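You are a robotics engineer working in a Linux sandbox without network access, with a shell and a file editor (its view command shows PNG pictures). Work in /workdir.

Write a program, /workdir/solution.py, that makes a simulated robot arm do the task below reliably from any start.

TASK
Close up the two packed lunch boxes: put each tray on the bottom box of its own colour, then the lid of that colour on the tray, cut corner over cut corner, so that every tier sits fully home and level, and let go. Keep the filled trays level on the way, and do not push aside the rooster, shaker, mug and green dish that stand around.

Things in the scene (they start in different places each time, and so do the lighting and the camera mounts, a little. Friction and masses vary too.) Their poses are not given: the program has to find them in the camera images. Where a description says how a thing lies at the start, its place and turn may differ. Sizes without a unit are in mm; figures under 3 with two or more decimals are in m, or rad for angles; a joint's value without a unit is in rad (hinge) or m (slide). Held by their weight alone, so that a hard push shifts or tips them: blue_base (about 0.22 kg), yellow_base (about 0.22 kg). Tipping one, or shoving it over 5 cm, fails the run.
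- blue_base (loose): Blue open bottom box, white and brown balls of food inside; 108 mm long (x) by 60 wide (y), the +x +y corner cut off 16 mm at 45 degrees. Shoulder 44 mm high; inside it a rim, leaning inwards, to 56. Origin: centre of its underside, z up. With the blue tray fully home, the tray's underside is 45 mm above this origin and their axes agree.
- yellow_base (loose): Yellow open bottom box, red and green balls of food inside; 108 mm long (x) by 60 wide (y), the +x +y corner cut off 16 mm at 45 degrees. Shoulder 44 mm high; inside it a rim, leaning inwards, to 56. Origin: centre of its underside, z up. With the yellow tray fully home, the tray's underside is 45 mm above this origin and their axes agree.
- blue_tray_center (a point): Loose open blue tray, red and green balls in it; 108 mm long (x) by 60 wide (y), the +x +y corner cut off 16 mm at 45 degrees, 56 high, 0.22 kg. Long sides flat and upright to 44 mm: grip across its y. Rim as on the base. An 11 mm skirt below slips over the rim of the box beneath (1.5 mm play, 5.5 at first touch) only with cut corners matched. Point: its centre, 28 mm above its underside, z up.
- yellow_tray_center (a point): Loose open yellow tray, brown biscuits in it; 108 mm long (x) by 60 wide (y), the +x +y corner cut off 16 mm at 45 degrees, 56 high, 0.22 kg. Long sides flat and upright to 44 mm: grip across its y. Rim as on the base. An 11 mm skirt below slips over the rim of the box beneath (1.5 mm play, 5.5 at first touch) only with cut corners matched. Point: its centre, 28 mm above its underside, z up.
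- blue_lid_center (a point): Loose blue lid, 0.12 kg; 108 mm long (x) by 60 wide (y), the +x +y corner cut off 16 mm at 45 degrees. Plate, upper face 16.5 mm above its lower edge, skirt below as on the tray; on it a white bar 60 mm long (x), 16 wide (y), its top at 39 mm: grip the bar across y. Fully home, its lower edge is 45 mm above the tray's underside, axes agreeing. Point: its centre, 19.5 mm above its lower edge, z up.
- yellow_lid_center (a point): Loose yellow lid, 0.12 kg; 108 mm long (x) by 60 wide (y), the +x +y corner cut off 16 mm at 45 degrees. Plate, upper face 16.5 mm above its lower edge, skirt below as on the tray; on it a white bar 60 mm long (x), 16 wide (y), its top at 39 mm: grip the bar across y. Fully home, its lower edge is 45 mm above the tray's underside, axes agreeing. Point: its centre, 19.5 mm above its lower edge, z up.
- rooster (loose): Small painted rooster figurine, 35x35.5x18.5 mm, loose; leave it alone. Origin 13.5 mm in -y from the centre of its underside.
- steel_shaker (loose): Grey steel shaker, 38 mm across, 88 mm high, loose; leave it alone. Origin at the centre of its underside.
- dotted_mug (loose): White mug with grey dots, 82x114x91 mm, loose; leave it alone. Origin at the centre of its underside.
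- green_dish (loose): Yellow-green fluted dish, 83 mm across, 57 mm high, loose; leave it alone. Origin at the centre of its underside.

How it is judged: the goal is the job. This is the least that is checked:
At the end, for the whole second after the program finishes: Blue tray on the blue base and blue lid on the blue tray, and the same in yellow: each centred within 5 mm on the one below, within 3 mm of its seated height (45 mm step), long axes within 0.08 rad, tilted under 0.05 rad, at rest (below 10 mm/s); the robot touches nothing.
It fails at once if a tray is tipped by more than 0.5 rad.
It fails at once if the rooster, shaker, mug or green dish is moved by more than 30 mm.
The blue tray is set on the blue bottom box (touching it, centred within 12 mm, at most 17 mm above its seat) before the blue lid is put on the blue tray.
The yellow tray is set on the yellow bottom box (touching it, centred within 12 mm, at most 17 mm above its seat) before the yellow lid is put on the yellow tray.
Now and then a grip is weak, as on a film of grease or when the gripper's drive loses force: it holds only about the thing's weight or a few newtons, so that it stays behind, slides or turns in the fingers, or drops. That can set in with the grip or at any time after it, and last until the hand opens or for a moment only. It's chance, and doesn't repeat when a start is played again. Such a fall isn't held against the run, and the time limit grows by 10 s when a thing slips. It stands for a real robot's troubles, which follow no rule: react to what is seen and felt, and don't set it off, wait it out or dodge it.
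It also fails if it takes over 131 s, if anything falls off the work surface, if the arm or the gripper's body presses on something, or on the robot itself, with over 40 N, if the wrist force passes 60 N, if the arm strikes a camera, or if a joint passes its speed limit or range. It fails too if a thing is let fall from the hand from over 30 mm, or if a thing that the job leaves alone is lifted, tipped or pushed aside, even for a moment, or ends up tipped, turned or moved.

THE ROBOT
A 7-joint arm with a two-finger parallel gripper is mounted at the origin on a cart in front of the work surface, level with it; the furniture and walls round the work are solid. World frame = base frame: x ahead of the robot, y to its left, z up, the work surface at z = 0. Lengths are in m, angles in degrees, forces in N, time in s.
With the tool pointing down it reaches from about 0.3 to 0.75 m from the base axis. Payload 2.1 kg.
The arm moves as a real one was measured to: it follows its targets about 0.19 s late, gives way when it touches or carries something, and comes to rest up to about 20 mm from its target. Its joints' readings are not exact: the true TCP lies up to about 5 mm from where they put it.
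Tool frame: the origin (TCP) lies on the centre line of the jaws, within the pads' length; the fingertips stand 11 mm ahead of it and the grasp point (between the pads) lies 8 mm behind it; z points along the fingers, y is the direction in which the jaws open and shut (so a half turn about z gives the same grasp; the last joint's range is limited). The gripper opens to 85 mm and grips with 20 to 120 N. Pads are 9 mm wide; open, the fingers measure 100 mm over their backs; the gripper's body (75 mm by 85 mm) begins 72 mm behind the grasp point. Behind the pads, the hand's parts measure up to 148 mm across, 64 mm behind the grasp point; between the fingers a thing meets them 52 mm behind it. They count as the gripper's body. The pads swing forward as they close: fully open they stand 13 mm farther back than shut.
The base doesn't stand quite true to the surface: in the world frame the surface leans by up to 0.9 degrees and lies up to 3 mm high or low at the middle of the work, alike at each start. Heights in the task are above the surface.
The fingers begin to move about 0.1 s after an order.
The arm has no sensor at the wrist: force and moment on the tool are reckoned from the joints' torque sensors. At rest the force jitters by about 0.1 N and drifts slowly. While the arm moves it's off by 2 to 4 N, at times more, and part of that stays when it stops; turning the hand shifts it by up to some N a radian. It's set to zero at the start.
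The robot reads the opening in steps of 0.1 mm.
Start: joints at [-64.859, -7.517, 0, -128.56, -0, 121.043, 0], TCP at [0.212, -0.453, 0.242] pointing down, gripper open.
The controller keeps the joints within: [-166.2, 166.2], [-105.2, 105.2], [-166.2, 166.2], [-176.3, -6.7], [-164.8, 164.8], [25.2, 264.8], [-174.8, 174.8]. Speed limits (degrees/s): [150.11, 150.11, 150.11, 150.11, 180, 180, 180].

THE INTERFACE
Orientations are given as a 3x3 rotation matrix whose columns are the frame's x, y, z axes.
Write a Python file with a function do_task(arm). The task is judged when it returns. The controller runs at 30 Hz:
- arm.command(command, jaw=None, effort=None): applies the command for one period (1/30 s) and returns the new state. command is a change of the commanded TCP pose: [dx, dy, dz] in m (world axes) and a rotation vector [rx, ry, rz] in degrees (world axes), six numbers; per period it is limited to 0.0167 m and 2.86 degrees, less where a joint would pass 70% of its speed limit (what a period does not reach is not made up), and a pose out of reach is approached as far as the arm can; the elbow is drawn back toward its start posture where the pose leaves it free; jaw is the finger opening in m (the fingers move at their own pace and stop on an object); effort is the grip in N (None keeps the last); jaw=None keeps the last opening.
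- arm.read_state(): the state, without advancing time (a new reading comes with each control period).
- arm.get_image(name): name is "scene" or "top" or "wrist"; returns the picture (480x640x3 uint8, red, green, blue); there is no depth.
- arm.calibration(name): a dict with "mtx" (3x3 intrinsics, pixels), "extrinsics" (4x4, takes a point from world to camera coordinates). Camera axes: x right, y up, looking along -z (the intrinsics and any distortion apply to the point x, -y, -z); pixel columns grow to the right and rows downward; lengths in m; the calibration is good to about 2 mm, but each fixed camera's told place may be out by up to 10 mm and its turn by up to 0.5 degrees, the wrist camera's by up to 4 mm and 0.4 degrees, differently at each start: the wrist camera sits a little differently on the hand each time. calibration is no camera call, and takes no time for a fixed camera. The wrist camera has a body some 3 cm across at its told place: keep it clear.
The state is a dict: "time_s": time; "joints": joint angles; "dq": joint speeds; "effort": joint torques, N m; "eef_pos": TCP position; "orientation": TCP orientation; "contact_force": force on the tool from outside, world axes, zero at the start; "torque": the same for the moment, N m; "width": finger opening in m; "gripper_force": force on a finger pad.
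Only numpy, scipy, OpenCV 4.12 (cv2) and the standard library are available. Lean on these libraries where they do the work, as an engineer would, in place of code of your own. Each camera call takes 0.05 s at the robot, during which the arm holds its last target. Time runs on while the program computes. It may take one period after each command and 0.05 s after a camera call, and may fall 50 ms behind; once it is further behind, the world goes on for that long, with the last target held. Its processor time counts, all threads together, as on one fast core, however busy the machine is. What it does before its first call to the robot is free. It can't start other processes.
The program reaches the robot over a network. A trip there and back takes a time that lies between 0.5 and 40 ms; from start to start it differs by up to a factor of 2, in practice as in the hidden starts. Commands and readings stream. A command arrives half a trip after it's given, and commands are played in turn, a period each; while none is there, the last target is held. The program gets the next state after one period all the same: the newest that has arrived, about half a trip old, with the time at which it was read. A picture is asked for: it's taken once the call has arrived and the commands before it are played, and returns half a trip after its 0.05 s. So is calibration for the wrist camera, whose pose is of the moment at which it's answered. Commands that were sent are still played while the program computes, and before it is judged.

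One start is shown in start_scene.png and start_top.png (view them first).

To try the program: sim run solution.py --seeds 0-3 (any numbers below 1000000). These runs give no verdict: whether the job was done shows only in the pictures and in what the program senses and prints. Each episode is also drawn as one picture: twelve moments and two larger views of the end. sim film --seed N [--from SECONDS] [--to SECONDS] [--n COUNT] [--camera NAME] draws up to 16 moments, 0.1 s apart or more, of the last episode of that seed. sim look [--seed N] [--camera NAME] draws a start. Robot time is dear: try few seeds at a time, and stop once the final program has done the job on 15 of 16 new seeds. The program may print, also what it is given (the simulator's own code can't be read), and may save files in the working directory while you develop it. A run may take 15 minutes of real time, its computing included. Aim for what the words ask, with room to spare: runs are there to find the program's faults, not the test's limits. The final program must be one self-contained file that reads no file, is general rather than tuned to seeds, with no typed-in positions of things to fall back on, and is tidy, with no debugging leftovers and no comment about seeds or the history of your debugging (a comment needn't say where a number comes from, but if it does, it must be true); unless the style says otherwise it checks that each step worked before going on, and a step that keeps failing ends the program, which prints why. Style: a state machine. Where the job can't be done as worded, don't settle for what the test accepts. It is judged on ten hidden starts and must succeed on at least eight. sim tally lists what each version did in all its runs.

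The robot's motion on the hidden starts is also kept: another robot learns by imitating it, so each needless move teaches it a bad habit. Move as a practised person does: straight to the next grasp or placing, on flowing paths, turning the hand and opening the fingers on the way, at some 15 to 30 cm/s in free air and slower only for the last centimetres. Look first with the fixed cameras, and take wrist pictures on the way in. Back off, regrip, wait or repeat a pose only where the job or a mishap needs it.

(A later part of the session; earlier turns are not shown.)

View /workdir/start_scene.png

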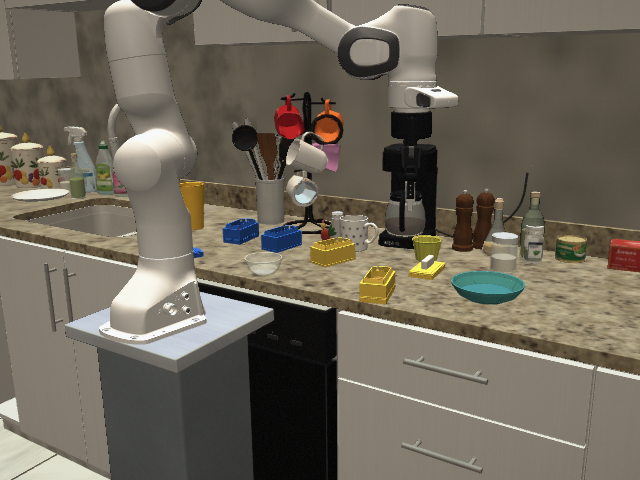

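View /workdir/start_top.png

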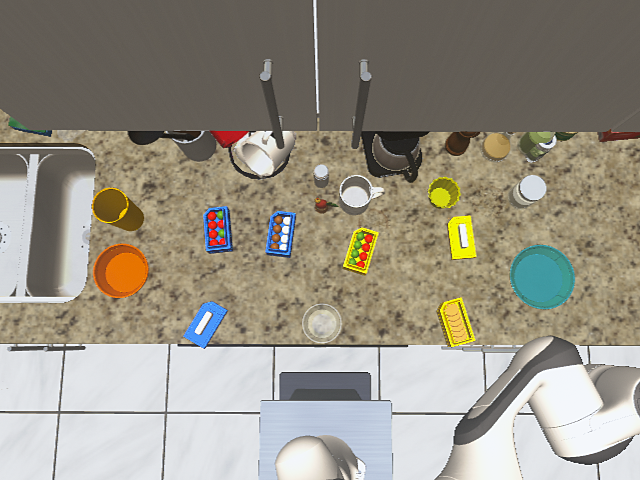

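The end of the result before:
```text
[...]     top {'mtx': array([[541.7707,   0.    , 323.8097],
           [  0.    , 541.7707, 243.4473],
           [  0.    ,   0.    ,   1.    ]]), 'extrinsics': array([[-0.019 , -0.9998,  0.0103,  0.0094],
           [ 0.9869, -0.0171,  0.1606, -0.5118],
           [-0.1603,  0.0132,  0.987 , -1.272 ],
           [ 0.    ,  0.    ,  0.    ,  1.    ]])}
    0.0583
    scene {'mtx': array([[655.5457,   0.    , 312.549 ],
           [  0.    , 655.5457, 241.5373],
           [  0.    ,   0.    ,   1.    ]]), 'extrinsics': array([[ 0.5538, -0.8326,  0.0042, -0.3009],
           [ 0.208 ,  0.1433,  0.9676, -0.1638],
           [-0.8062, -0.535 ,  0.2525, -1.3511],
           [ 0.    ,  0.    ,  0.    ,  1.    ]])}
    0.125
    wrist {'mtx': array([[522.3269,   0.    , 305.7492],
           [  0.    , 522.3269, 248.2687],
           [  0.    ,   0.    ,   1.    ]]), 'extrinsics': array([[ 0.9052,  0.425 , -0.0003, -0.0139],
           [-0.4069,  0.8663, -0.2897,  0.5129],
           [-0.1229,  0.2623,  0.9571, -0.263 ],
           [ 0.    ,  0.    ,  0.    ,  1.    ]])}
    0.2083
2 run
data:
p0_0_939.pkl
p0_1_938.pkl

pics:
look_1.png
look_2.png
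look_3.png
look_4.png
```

```bash
cd /workdir; cat > dev/a.py <<'E'
import pickle,glob,numpy as np,cv2
np.set_printoptions(precision=4,suppress=True)
for i,f in enumerate(sorted(glob.glob('data/p0_*'))):
    d=pickle.load(open(f,'rb'))
    for n in ('top','scene','wrist'):
        print(n,np.linalg.inv(d[n][1]['extrinsics'])[:3,3], d[n][1].keys())
    s=d['s'];T=np.eye(4);T[:3,:3]=s['orientation'];T[:3,3]=s['eef_pos']
    print(np.linalg.inv(T)@np.linalg.inv(d['wrist'][1]['extrinsics']))
    im=d['top'][0][140:360,160:500]
    cv2.imwrite(f'pics/t{i}.png',cv2.resize(im[...,::-1],None,fx=4,fy=4,interpolation=cv2.INTER_CUBIC))
    im=d['scene'][0][180:320,160:500]
    cv2.imwrite(f'pics/s{i}.png',cv2.resize(im[...,::-1],None,fx=4,fy=4,interpolation=cv2.INTER_CUBIC))
E
python3 dev/a.py
```

View /workdir/pics/t0.png

View /workdir/pics/s0.png

```text
top [0.3013 0.0175 1.3375] dict_keys(['mtx', 'extrinsics'])
scene [-0.8885 -0.9499  0.501 ] dict_keys(['mtx', 'extrinsics'])
wrist [ 0.189  -0.3695  0.4003] dict_keys(['mtx', 'extrinsics'])
[[-0.0002 -0.9551 -0.2962 -0.0846]
 [-1.      0.0003 -0.0002 -0.0141]
 [ 0.0003  0.2962 -0.9551 -0.1604]
 [ 0.      0.      0.      1.    ]]
top [0.3064 0.0267 1.345 ] dict_keys(['mtx', 'extrinsics'])
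scene [-0.9064 -0.9695  0.5023] dict_keys(['mtx', 'extrinsics'])
wrist [ 0.189  -0.3695  0.4003] dict_keys(['mtx', 'extrinsics'])
[[-0.0002 -0.9551 -0.2962 -0.0846]
 [-1.      0.0003 -0.0002 -0.0141]
 [ 0.0003  0.2962 -0.9551 -0.1604]
 [ 0.      0.      0.      1.    ]]
```

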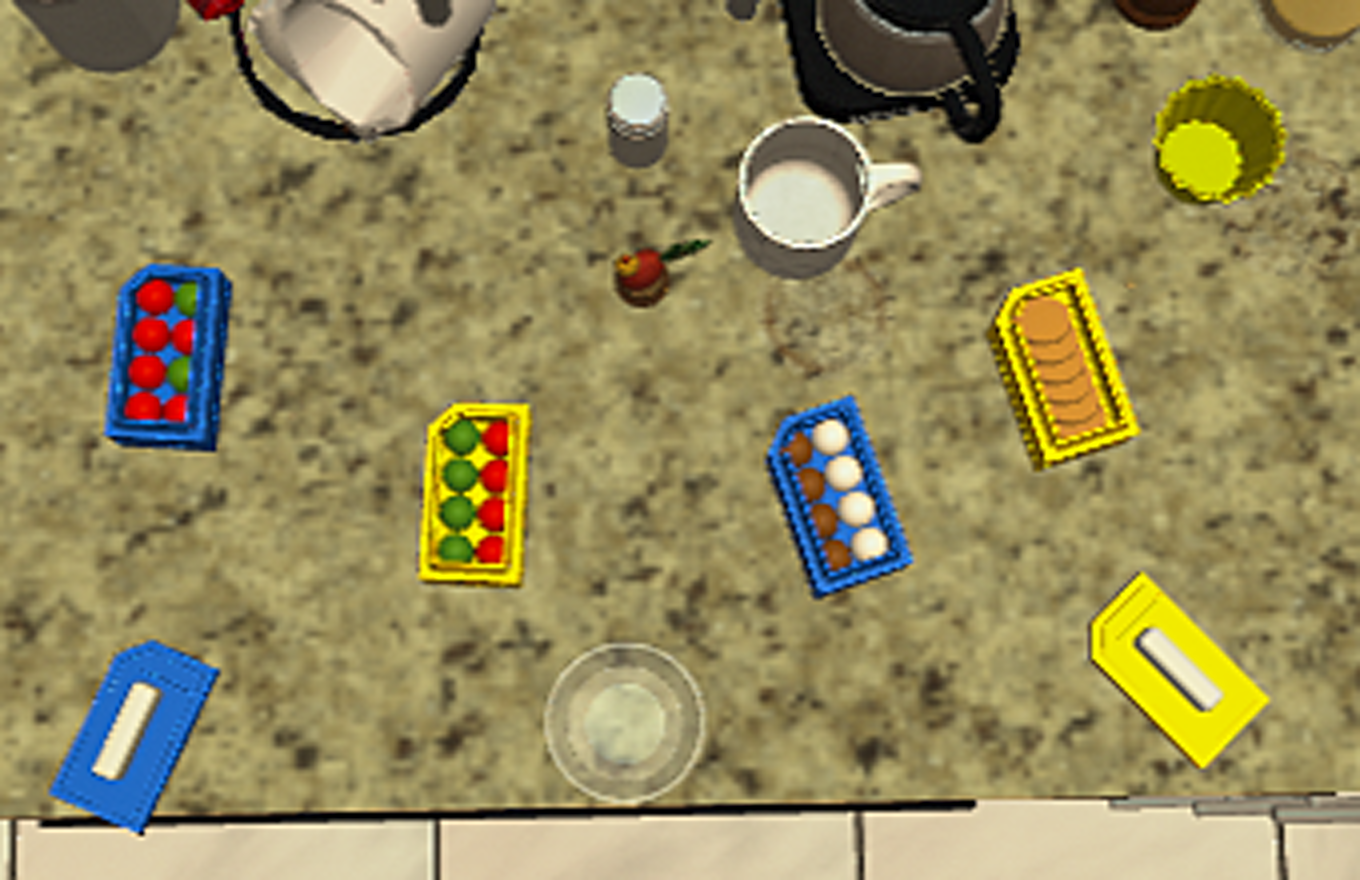

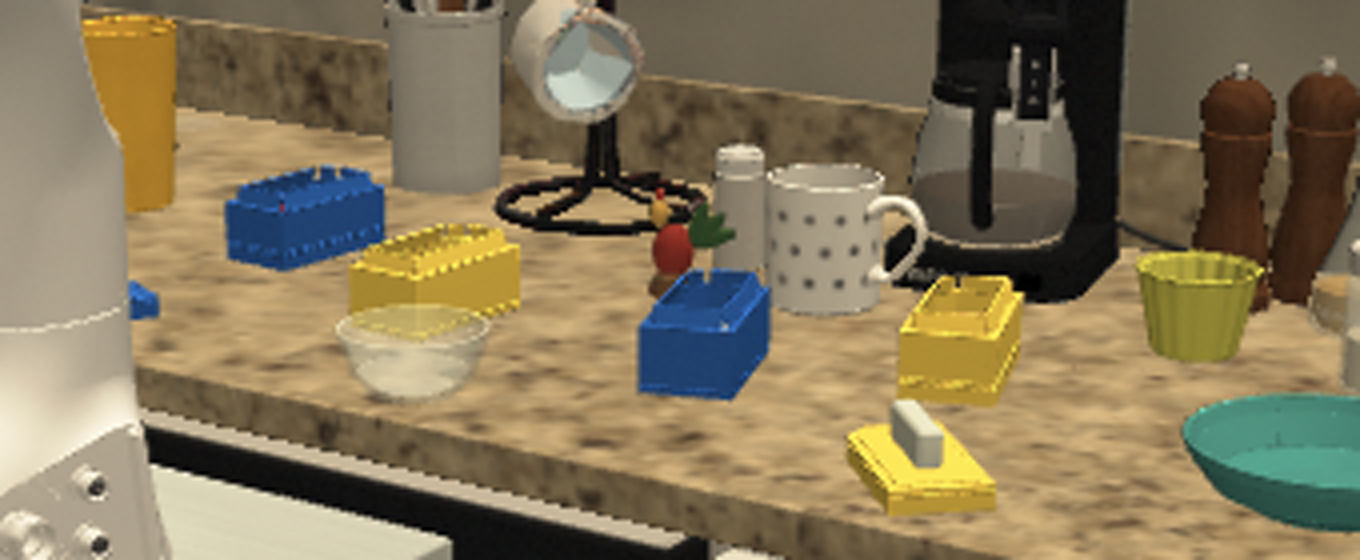

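```bash
cd /workdir; cat > dev/a.py <<'E'
import pickle,glob,numpy as np,cv2
np.set_printoptions(precision=4,suppress=True)
d=pickle.load(open(sorted(glob.glob('data/p0_*'))[0],'rb'))
cv2.imwrite('pics/a.png',np.hstack([d['top'][0],d['scene'][0]])[...,::-1])
def ray(n,u,v):
    K=d[n][1]['mtx'];T=np.linalg.inv(d[n][1]['extrinsics'])
    r=np.array([(u-K[0,2])/K[0,0],-(v-K[1,2])/K[1,1],-1]);return T[:3,3],T[:3,:3]@r
o,r1=ray('top',100,128);_,r2=ray('top',560,124);n=np.cross(r1,r2)
for uv in [(630,27),(200,44)]:
    p,r=ray('scene',*uv);t=n@(o-p)/(n@r);print(p+t*r)
for uv in [(348,143),(353,57),(268,145),(252,57)]:
    p,r=ray('top',*uv)
    print([ (p+r*(z-p[2])/r[2]).round(3) for z in (0.5,0.55,0.6,0.75,0.8)])
for name,uv in dict(bt=(201,229),bl=(193,324),yb=(278,263),bb=(370,264),yt=(426,232),yl=(454,307),bowl=(316,320),mug=(360,190),roo=(320,209),dish=(462,177),cup=(115,215),teal=(537,268),ora=(110,271),tree=(252,172),cof=(403,172)).items():
    p,r=ray('top',*uv);print(name,p+r*(0.03-p[2])/r[2])
E
python3 dev/a.py
```

View /workdir/pics/a.png

```text
[ 0.5921 -0.7183  0.5867]
[0.6035 0.4405 0.5748]
[array([ 0.601, -0.036,  0.5  ]), array([ 0.583, -0.033,  0.55 ]), array([ 0.565, -0.03 ,  0.6  ]), array([ 0.512, -0.02 ,  0.75 ]), array([ 0.494, -0.017,  0.8  ])]
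[array([ 0.75 , -0.048,  0.5  ]), array([ 0.723, -0.044,  0.55 ]), array([ 0.696, -0.04 ,  0.6  ]), array([ 0.616, -0.029,  0.75 ]), array([ 0.589, -0.025,  0.8  ])]
[array([0.6  , 0.093, 0.5  ]), array([0.582, 0.089, 0.55 ]), array([0.564, 0.084, 0.6  ]), array([0.511, 0.071, 0.75 ]), array([0.493, 0.066, 0.8  ])]
[array([0.752, 0.119, 0.5  ]), array([0.725, 0.113, 0.55 ]), array([0.698, 0.107, 0.6  ]), array([0.618, 0.089, 0.75 ]), array([0.591, 0.083, 0.8  ])]
bt [0.5547 0.3002 0.03  ]
bl [0.3247 0.3152 0.03  ]
yb [0.4675 0.1121 0.03  ]
bb [ 0.4611 -0.1114  0.03  ]
yt [ 0.5378 -0.2518  0.03  ]
yl [ 0.3534 -0.3102  0.03  ]
bowl [0.3287 0.0222 0.03  ]
mug [ 0.6468 -0.0926  0.03  ]
roo [0.6    0.0078 0.03  ]
dish [ 0.6761 -0.3489  0.03  ]
cup [0.5933 0.5115 0.03  ]
teal [ 0.4441 -0.5184  0.03  ]
ora [0.4552 0.5176 0.03  ]
tree [0.6974 0.1757 0.03  ]
cof [ 0.6914 -0.2016  0.03  ]
```

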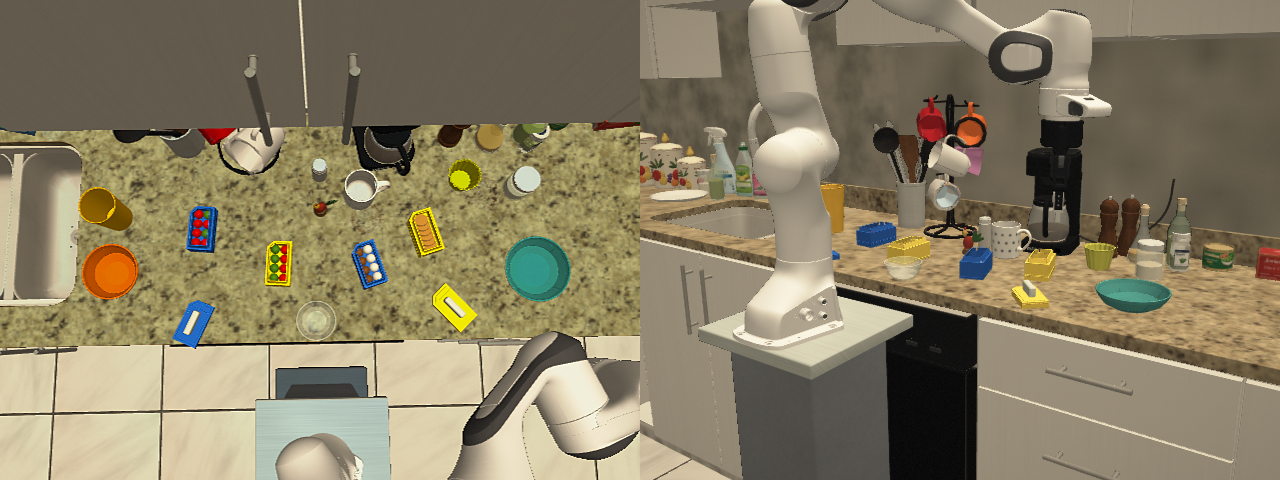

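```bash
cd /workdir; cat > dev/logarm.py <<'E'
import pickle, os, time
import numpy as np
class LogArm:
    def __init__(s,arm): s.a=arm; s.log=[]
    def command(s,c,jaw=None,effort=None):
        r=s.a.command(c,jaw=jaw,effort=effort); s.log.append(('cmd',np.array(c,float),jaw,effort,r)); return r
    def read_state(s):
        r=s.a.read_state(); s.log.append(('state',r)); return r
    def get_image(s,n):
        t0=s.a.read_state(); r=s.a.get_image(n); s.log.append(('img',n,r,t0,s.a.read_state())); return r
    def calibration(s,n):
        r=s.a.calibration(n); s.log.append(('cal',n,r,s.a.read_state())); return r
    def note(s,*a): s.log.append(('note',)+a)
    def save(s,tag):
        f='/workdir/data/%s_%d_%d.pkl'%(tag,int(time.time())%100000,os.getpid()); pickle.dump(s.log,open(f,'wb')); print('LOG',f)
E
cat > dev/probe1.py <<'E'
import numpy as np, sys
from scipy.spatial.transform import Rotation as Rot
exec(open('/workdir/dev/logarm.py').read())
def down(yaw): return Rot.from_euler('z',yaw,degrees=True)*Rot.from_euler('x',180,degrees=True)
def do_task(arm):
    arm=LogArm(arm)
    for n in ('top','wrist'): arm.calibration(n); arm.get_image(n)
    s=arm.read_state()
    P=[np.array(s['eef_pos']),Rot.from_matrix(s['orientation'])]
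    def go(p,yaw,T,hold=0.7,shots=()):
        p0,R0=P; p=np.array(p);rv=(down(yaw)*R0.inv()).as_rotvec(degrees=True)
        n=int(T*30);l=0
        for i in range(1,n+1):
            u=i/n;u=u**3*(10-15*u+6*u*u)
            arm.command(np.r_[(p-p0)*(u-l),rv*(u-l)]);l=u
            if i in shots: arm.get_image('wrist')
        P[:]=p,down(yaw)
        for i in range(int(hold*30)): s=arm.command(np.zeros(6))
        print(p,np.round((s['eef_pos']-p)*1000,1),np.round((Rot.from_matrix(s['orientation'])*down(yaw).inv()).as_rotvec(degrees=True),2),np.round(s['contact_force'],1))
        arm.get_image('wrist');arm.calibration('wrist')
    go([0.353,-0.31,0.12],40,1.5)
    go([0.353,-0.31,0.07],40,0.6)
    go([0.538,-0.252,0.16],18,1.3)
    go([0.538,-0.252,0.10],18,0.6)
    go([0.461,-0.111,0.14],18,1.0)
    go([0.467,0.112,0.14],0,1.6,shots=(12,18,24,30,36))
    go([0.555,0.30,0.12],-5,1.4)
    go([0.325,0.315,0.10],-25,1.4)
    # slow ramps
    go([0.345,0.315,0.10],-25,1.5)
    go([0.345,0.295,0.10],-25,1.5)
    go([0.345,0.295,0.08],-25,1.5)
    go([0.345,0.295,0.08],-20,1.5)
    for j in (0.04,0.0,0.085):
        for i in range(25): arm.command(np.zeros(6),jaw=j)
        arm.get_image('wrist')
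    arm.save('p1')
E
sim run dev/probe1.py --seeds 1
```

```text
seed 1: ran (29.3 s)
  peaks (forces smoothed over 0.04 s; joint_speed as a share of its limit): {'wrist_N': 1.53, 'joint_speed': 0.34}
  printed:
    [ 0.353 -0.31   0.12 ] [-4.   1.4  0.9] [  0.52   1.18 -19.8 ] [0.3 7.5 0.2]
    [ 0.353 -0.31   0.07 ] [-3.8  3.8 -1.4] [  1.03   0.93 -19.86] [2.1 9.1 0.1]
    [ 0.538 -0.252  0.16 ] [-3.2  2.  -2.2] [  0.84  -0.6  -18.62] [1.4 6.3 1.5]
    [ 0.538 -0.252  0.1  ] [-4.2  2.5 -4.3] [  1.23   0.9  -18.7 ] [3.  6.5 0.7]
    [ 0.461 -0.111  0.14 ] [-2.3 -4.2 -1.9] [ -0.3    1.38 -18.32] [1.8 7.2 0.5]
    [0.467 0.112 0.14 ] [-8.1 -6.3 -0. ] [ -0.59   0.58 -18.47] [ 3.5  3.1 -0.5]
    [0.555 0.3   0.12 ] [-3.4 -5.  -2.3] [  0.19  -0.14 -18.67] [ 2.9  5.7 -0.9]
    [0.325 0.315 0.1  ] [ 1.9 -5.9 -2.9] [ -1.79   0.45 -18.23] [ 0.1  2.8 -1.2]
    [0.345 0.315 0.1  ] [-5.1 -9.4  0.8] [ -1.14   0.05 -19.74] [1.  3.5 0.1]
    [0.345 0.295 0.1  ] [ 0.2 -3.5 -2.8] [ -1.54   0.45 -19.91] [ 1.3  1.  -0.5]
    [0.345 0.295 0.08 ] [-2.4 -5.9  2.4] [ -1.37   0.41 -19.94] [2.  2.2 1.1]
    [0.345 0.295 0.08 ] [-2.2 -5.9  2.4] [ -1.35   0.39 -19.96] [1.8 3.6 0.5]
    LOG /workdir/data/p1_14718_1022.pkl
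seed 1 drawn, picture: /workdir/pics/film_3_1.png
1 run
```

```bash
cd /workdir; python3 -c "import matplotlib" ; cat > dev/util.py <<'E'
import pickle,glob,numpy as np,cv2,os
from scipy.spatial.transform import Rotation as Rot
np.set_printoptions(precision=4,suppress=True,linewidth=200)
def load(pat): 
    f=sorted(glob.glob('/workdir/data/'+pat+'*'),key=os.path.getmtime)[-1]; return pickle.load(open(f,'rb'))
def tile(ims,cols,f,scale=1):
    ims=[cv2.resize(i,None,fx=scale,fy=scale,interpolation=cv2.INTER_AREA if scale<1 else cv2.INTER_CUBIC) for i in ims]
    while len(ims)%cols: ims.append(np.zeros_like(ims[0]))
    cv2.imwrite('/workdir/pics/'+f,np.vstack([np.hstack(ims[i:i+cols]) for i in range(0,len(ims),cols)])[...,::-1])
def plot(panels,f,W=1500,H=220):
    out=[]
    cols=[(220,0,0),(0,150,0),(0,0,255),(200,120,0),(150,0,150),(0,150,150),(0,0,0)]
    for title,t,ys in panels:
        ys=np.array(ys,float).reshape(len(t),-1);t=np.array(t)
        im=np.full((H,W,3),255,np.uint8);lo,hi=np.nanmin(ys),np.nanmax(ys)+1e-9
        X=lambda t_:50+(t_-t[0])/(t[-1]-t[0])*(W-60);Y=lambda y:H-15-(y-lo)/(hi-lo)*(H-30)
        st=1 if t[-1]-t[0]>6 else .2
        for k in np.arange(np.ceil(t[0]),t[-1],st):
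            cv2.line(im,(int(X(k)),0),(int(X(k)),H),(225,)*3);cv2.putText(im,'%g'%round(k,1),(int(X(k)),H-2),0,.35,(0,0,0))
        for y in np.linspace(lo,hi,5): cv2.putText(im,'%.3g'%y,(0,int(Y(y))),0,.35,(0,0,0))
        if lo<0<hi: cv2.line(im,(50,int(Y(0))),(W,int(Y(0))),(170,)*3)
        for j in range(ys.shape[1]): cv2.polylines(im,[np.c_[X(t),Y(ys[:,j])].astype(np.int32)],False,cols[j%7],1,cv2.LINE_AA)
        cv2.putText(im,title,(60,12),0,.5,(0,0,0));out.append(im)
    cv2.imwrite('/workdir/pics/'+f,np.vstack(out)[...,::-1])
E
cat > dev/a.py <<'E'
from util import *
L=load('p1')
ims=[e[2] for e in L if e[0]=='img' and e[1]=='wrist']
tile([ims[i] for i in (1,2,3,4,5,8,11,12,-1)],3,'a.png')
s0=[e for e in L if e[0]=='state'][0][1]
C=[e for e in L if e[0]=='cmd']
t=[e[4]['time_s'] for e in C];p=np.array([e[4]['eef_pos'] for e in C]);c=s0['eef_pos']+np.cumsum([e[1][:3] for e in C],0)
R=Rot.from_matrix([e[4]['orientation'] for e in C]);z=R.apply([0,0,1])
k=6
plot([('p',t,np.c_[p,c]),('err delayed',t[k:],(p[k:]-c[:-k])*1000),('tilt',t,np.degrees(z[:,:2])),('F',t,[e[4]['contact_force'] for e in C]),('w',t,[e[4]['width'] for e in C])],'b.png')
for i,e in enumerate(L):
    if e[0]=='img' and L[i-1][0]=='cmd': print([L[j][4]['time_s'] for j in (i-2,i-1)],e[4]['time_s'],[x[4]['time_s'] for x in L[i+1:i+5] if x[0]=='cmd'], [x[3]['time_s'] for x in L[i+1:i+2] if x[0]=='cal'])
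E
python3 dev/a.py
```

View /workdir/pics/a.png

View /workdir/pics/b.png

```text
[2.3083, 2.3417] 2.4083 [2.4583, 2.4917, 2.525] [2.425]
[3.6917, 3.725] 3.7917 [3.8417, 3.875, 3.9083] [3.8083]
[5.775, 5.8083] 5.8833 [5.9333, 5.9667, 6.0] [5.9]
[7.1667, 7.2] 7.2667 [7.3167, 7.35, 7.3833] [7.2833]
[8.95, 8.9833] 9.05 [9.1, 9.1333, 9.1667] [9.0667]
[9.4333, 9.4667] 9.5333 [9.5667, 9.6, 9.6333, 9.6667] []
[9.7, 9.7333] 9.8 [9.8333, 9.8667, 9.9, 9.9333] []
[9.9667, 10.0] 10.0667 [10.1, 10.1333, 10.1667, 10.2] []
[10.2333, 10.2667] 10.3333 [10.3667, 10.4, 10.4333, 10.4667] []
[10.5, 10.5333] 10.6 [10.6333, 10.6667, 10.7, 10.7333] []
[11.6667, 11.7] 11.7667 [11.8167, 11.85, 11.8833] [11.7833]
[13.85, 13.8833] 13.95 [14.0, 14.0333, 14.0667] [13.9667]
[16.0333, 16.0667] 16.1333 [16.1917, 16.225, 16.2583] [16.1583]
[18.325, 18.3583] 18.425 [18.475, 18.5083, 18.5417] [18.4417]
[20.6083, 20.6417] 20.7083 [20.7583, 20.7917, 20.825] [20.725]
[22.8917, 22.925] 22.9917 [23.0417, 23.075, 23.1083] [23.0083]
[25.175, 25.2083] 25.275 [25.325, 25.3583, 25.3917] [25.2917]
[26.0917, 26.125] 26.1917 [26.225, 26.2583, 26.2917, 26.325] []
[26.9917, 27.025] 27.0917 [27.125, 27.1583, 27.1917, 27.225] []
[27.8917, 27.925] 27.9917 [] []
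Traceback (most recent call last):
  File "<string>", line 1, in <module>
    import matplotlib
ModuleNotFoundError: No module named 'matplotlib'
```

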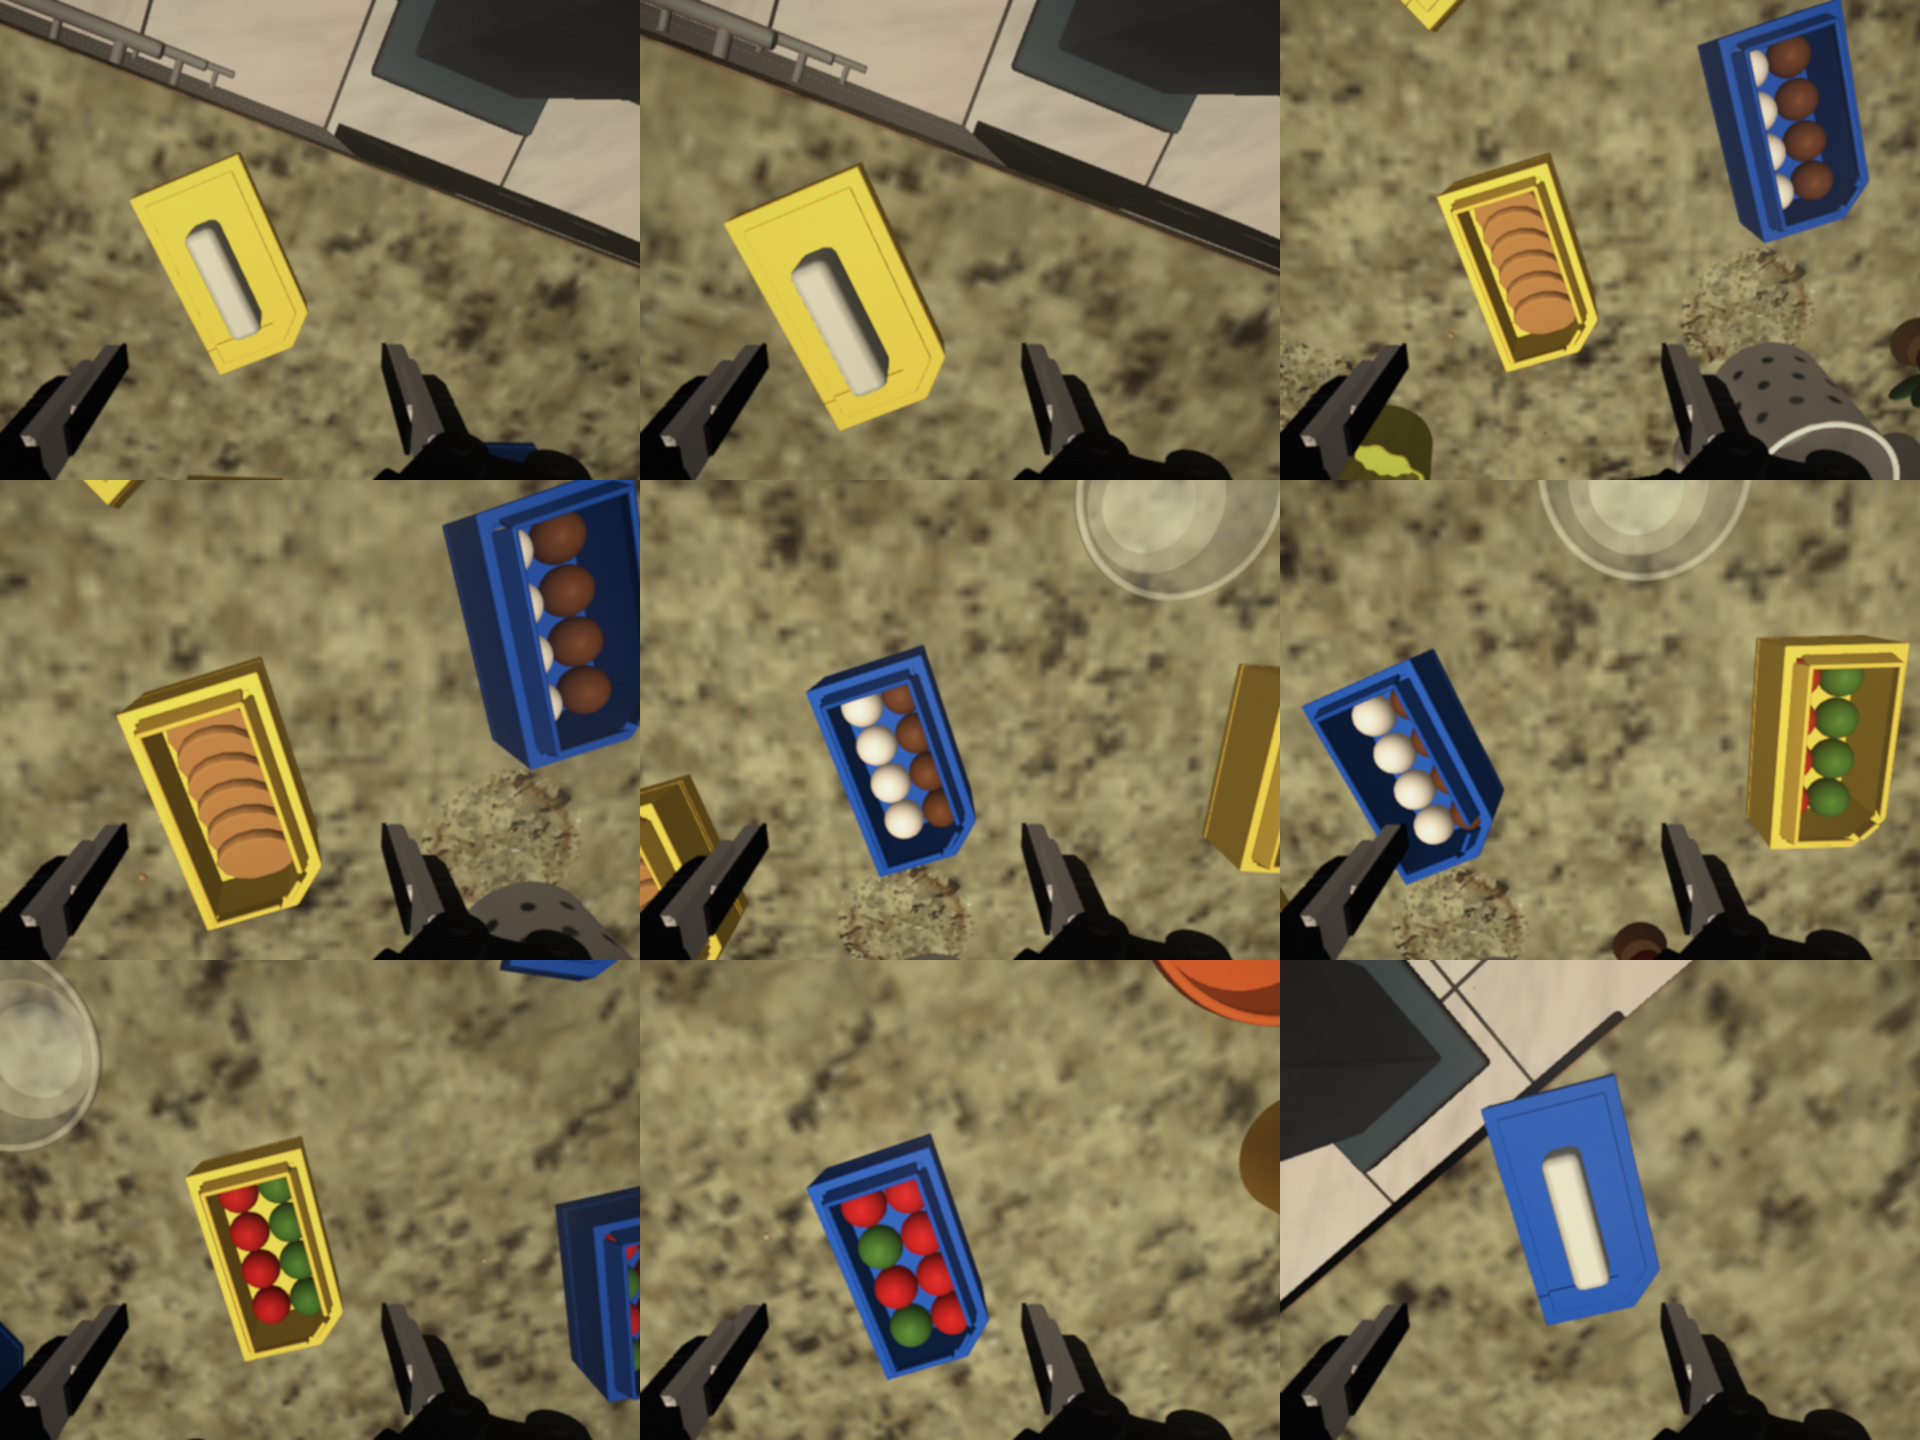

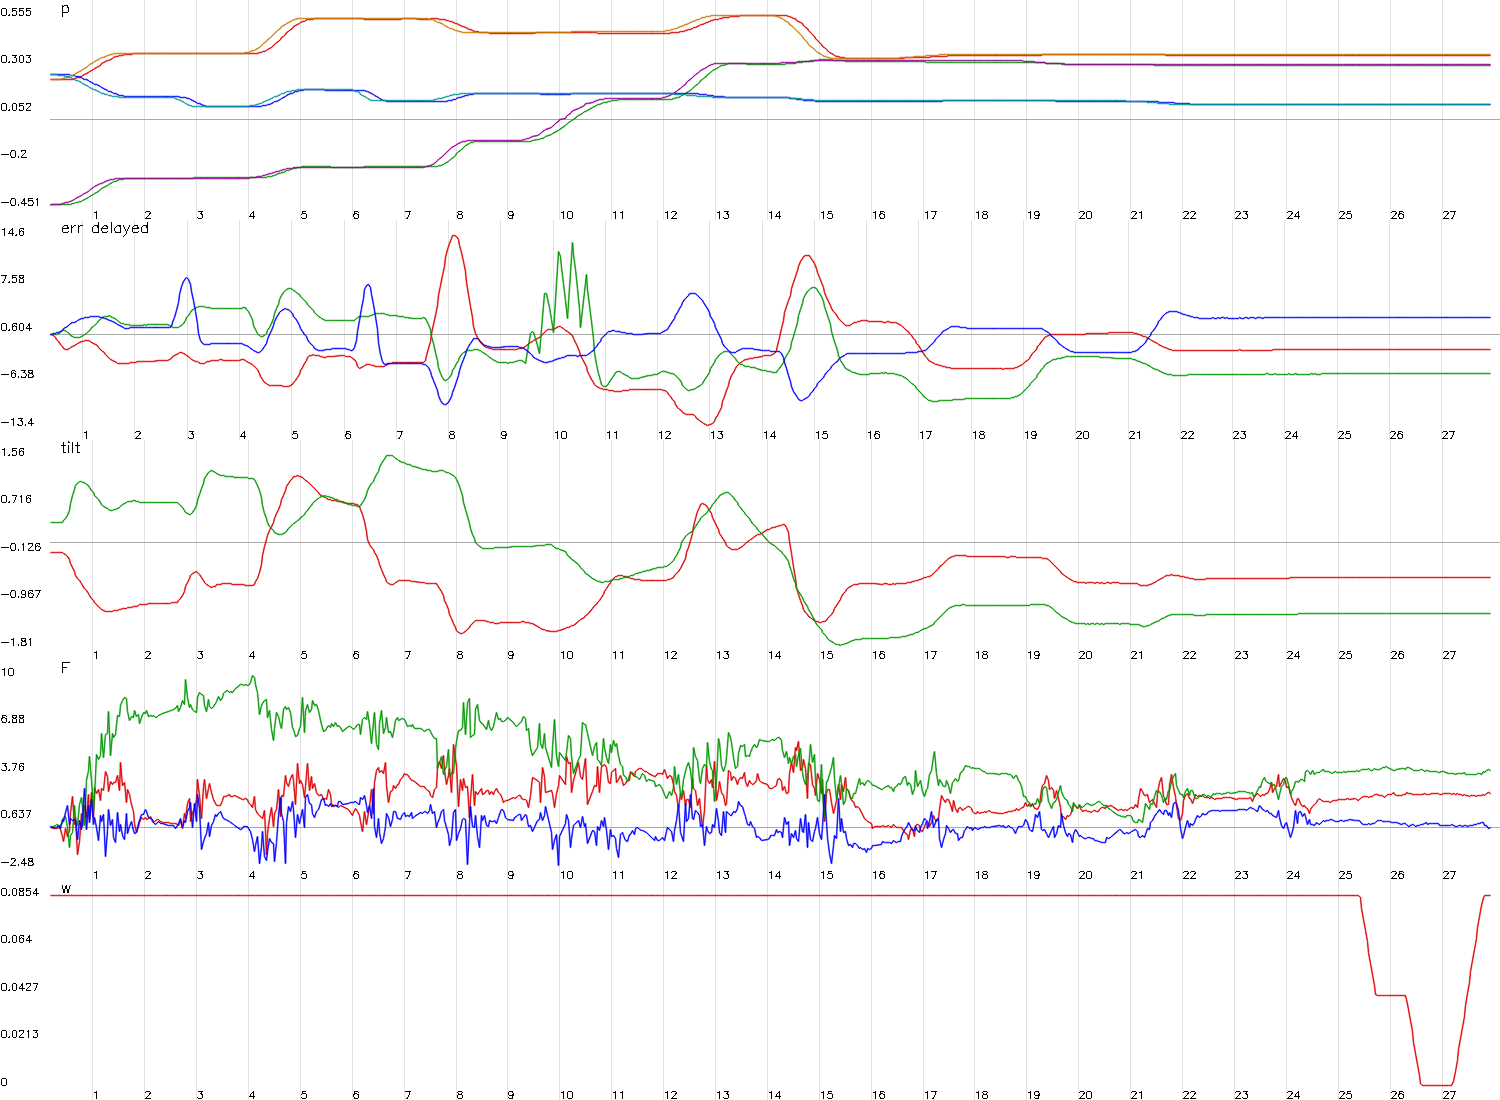

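```bash
cd /workdir; mkdir -p data/look; for s in $(seq 0 23); do f=$(sim look --seed $s --camera top | awk '{print $2}'); mv $f data/look/top_$s.png; done; cat > dev/a.py <<'E'
from util import *
tile([cv2.imread(f'data/look/top_{s}.png')[130:370,140:520,::-1] for s in range(4,24)],4,'a.png',1.25)
L=load('p1')
ims=[e[2] for e in L if e[0]=='img' and e[1]=='wrist']
tile([ims[4][160:460,80:380],ims[11][160:460,130:430]],2,'b.png',3)
E
python3 dev/a.py
```

View /workdir/pics/a.png

View /workdir/pics/b.png

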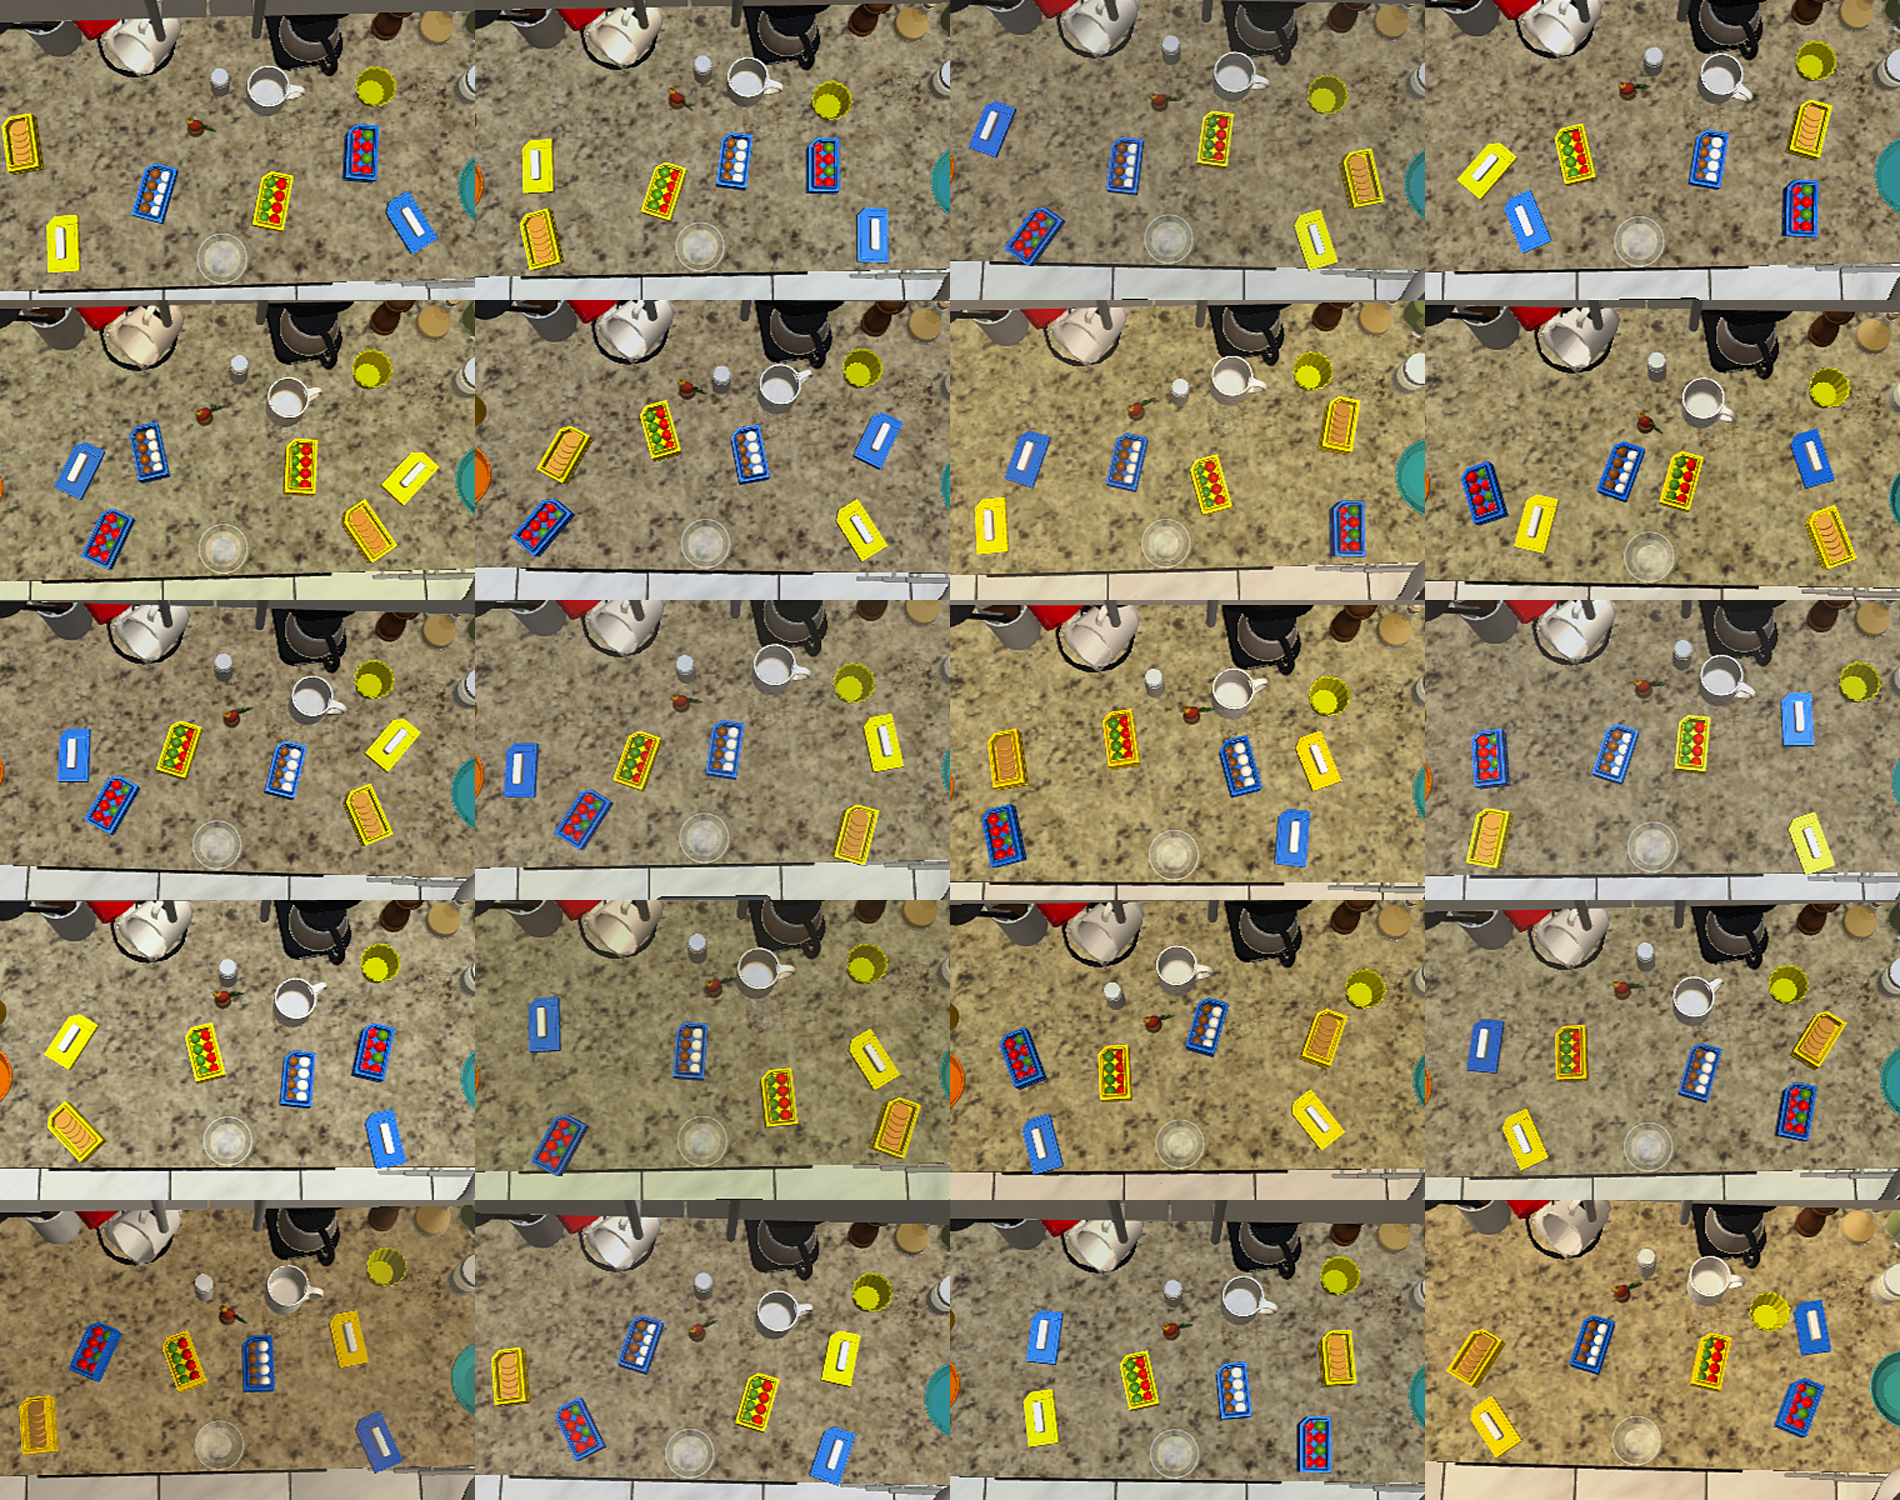

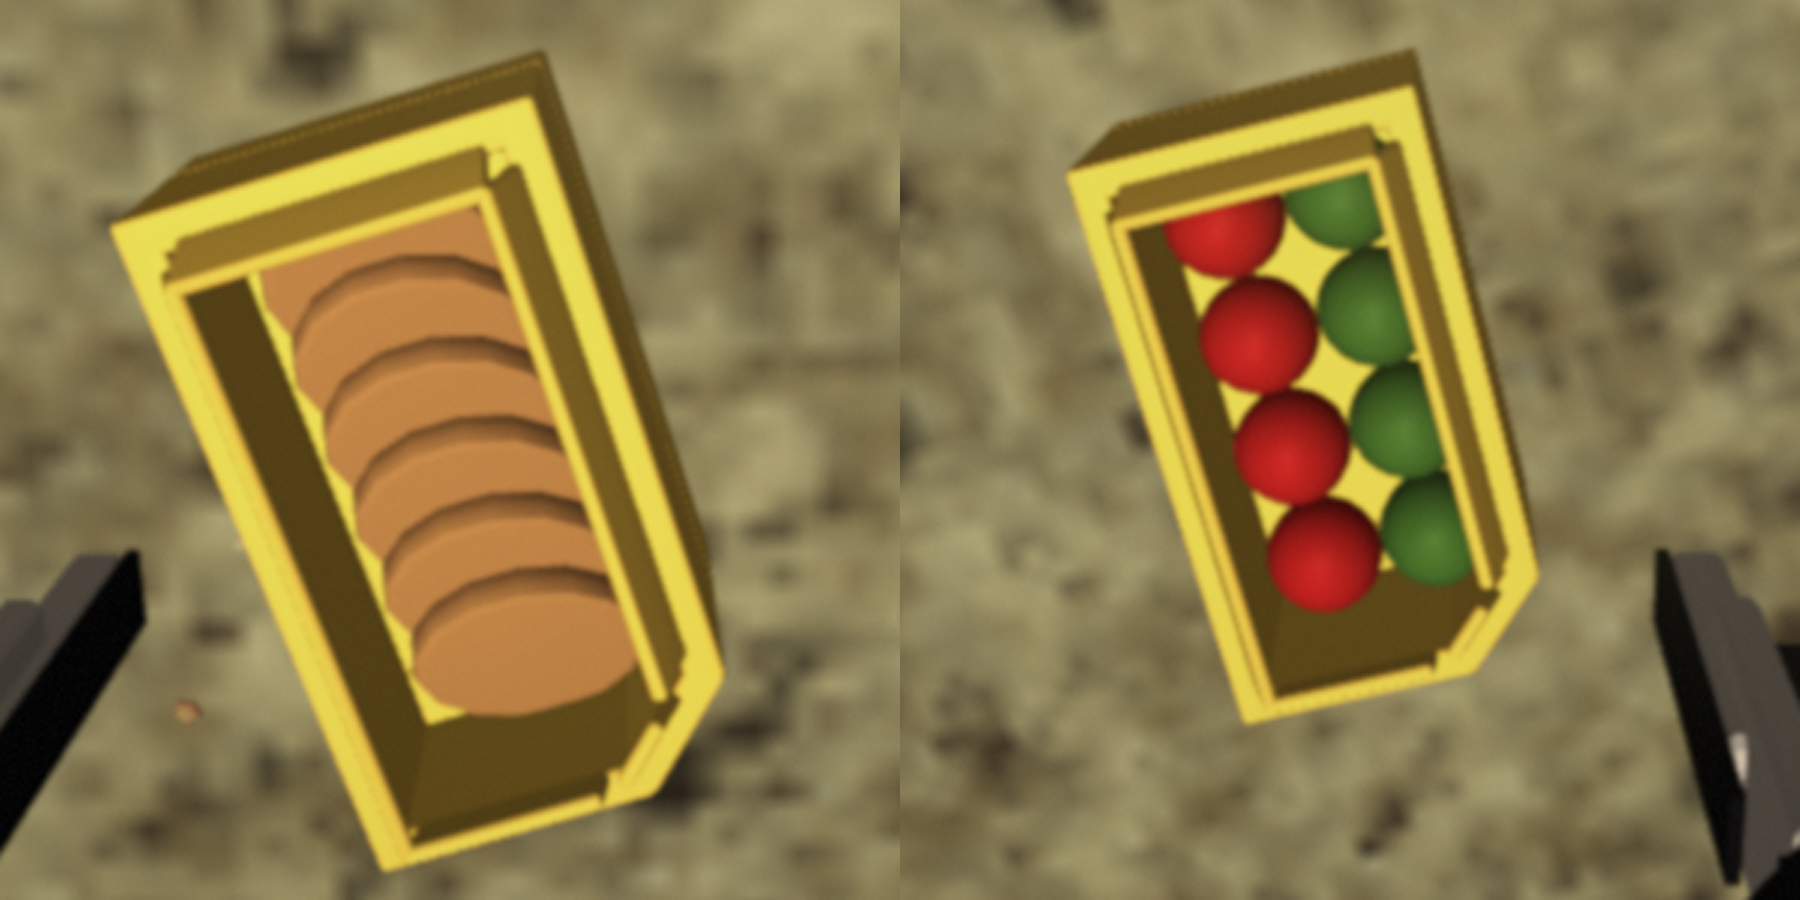

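```bash
cd /workdir; cat > dev/a.py <<'E'
from util import *
L=load('p1')
s0=[e for e in L if e[0]=='state'][0][1]
C=[e for e in L if e[0]=='cmd']
t=np.array([e[4]['time_s'] for e in C]);p=np.array([e[4]['eef_pos'] for e in C]);c=s0['eef_pos']+np.cumsum([e[1][:3] for e in C],0)
q=np.radians([e[4]['joints'] for e in C]);dq=np.radians([e[4]['dq'] for e in C])
DH=[(0,.333,0),(0,0,-90),(0,.316,90),(.0825,0,90),(-.0825,.384,-90),(0,0,90),(.088,0,90)]
def fk(q):
    T=np.eye(4);o=[];z=[]
    for (a,d,al),th in zip(DH,q):
        A=np.eye(4);A[:3,:3]=Rot.from_euler('XZ',[np.radians(al),th]).as_matrix();A[:3,3]=[a,-d*np.sin(np.radians(al)),d*np.cos(np.radians(al))];T=T@A;o.append(T[:3,3]);z.append(T[:3,2])
    return T,np.array(o),np.array(z)
T,_,_=fk(q[0]);print(np.linalg.inv(T)@np.r_[p[0],1])
J=[]
for qq,pp in zip(q,p):
    T,o,z=fk(qq);J.append(np.cross(z,pp-o).T)
J=np.array(J)
v=np.einsum('nij,nj->ni',J,dq);a=np.gradient(v,t,axis=0)
sg=np.zeros_like(q)
for i in range(1,len(q)): 
    d=q[i]-q[i-1];sg[i]=sg[i-1]+(np.sign(d)-sg[i-1])*(1-np.exp(-abs(d)/0.002))
for d in (0,.017,.033,.05,.067,.1):
    cd=np.array([np.interp(t-d,t,c[:,k]) for k in range(3)]).T
    y=(cd-p).ravel()
    A=np.c_[v.ravel(),a.ravel(),(J*sg[:,None,:]).reshape(-1,7)[:,:6],np.tile(np.eye(3),(len(t),1))]
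    x=np.linalg.lstsq(A,y,rcond=None)[0];print(d,x,np.std(A@x-y)*1000)
    A=np.c_[(J*dq[:,None,:]).reshape(-1,7)[:,:6],A[:,1:]]
    x=np.linalg.lstsq(A,y,rcond=None)[0];print('   ',x,np.std(A@x-y)*1000)
E
python3 dev/a.py
```

```text
[-0.     -0.      0.2874  1.    ]
0 [ 0.2167  0.0204 -0.0021  0.0008 -0.0047  0.0026  0.0248  0.0075  0.0026  0.0023  0.0004] 3.6139460197405953
    [ 0.1722  0.2413  0.1805  0.2425 -0.017   0.2677  0.0216  0.0036  0.0009  0.0001  0.0018  0.0298  0.0067  0.0027  0.0023  0.0005] 3.321065988999704
0.017 [ 0.2032  0.0177 -0.0026  0.0008 -0.005   0.0025  0.0241  0.0076  0.0026  0.0023  0.0004] 3.465434821089953
    [ 0.1586  0.2296  0.1647  0.2295 -0.0354  0.2554  0.0189  0.0032  0.0008 -0.0001  0.0018  0.0293  0.0067  0.0027  0.0023  0.0005] 3.1475484874308326
0.033 [ 0.1905  0.0152 -0.003   0.0009 -0.0053  0.0025  0.0234  0.0076  0.0025  0.0023  0.0005] 3.353700190512824
    [ 0.1459  0.2186  0.1499  0.2173 -0.0528  0.244   0.0164  0.0028  0.0007 -0.0002  0.0017  0.0288  0.0068  0.0026  0.0023  0.0005] 3.0118300910568734
0.05 [ 0.1764  0.0127 -0.0034  0.0009 -0.0055  0.0025  0.023   0.0077  0.0025  0.0023  0.0005] 3.2641547782345524
    [ 0.1317  0.206   0.1357  0.2035 -0.0749  0.2308  0.0139  0.0024  0.0006 -0.0005  0.0017  0.0285  0.0068  0.0026  0.0023  0.0005] 2.90503801706425
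0.067 [ 0.1623  0.0102 -0.0038  0.0009 -0.0058  0.0024  0.0227  0.0078  0.0025  0.0023  0.0005] 3.199317875164447
    [ 0.1174  0.1933  0.1216  0.1896 -0.0971  0.2176  0.0114  0.002   0.0005 -0.0007  0.0017  0.0283  0.0069  0.0026  0.0023  0.0005] 2.8243144447605864
0.1 [ 0.1337  0.006  -0.0044  0.001  -0.0062  0.0024  0.0227  0.008   0.0024  0.0023  0.0005] 3.125831610537238
    [ 0.0887  0.1668  0.0966  0.1609 -0.1459  0.1902  0.0071  0.0013  0.0004 -0.0013  0.0018  0.0285  0.0069  0.0025  0.0023  0.0006] 2.737875502390248
```

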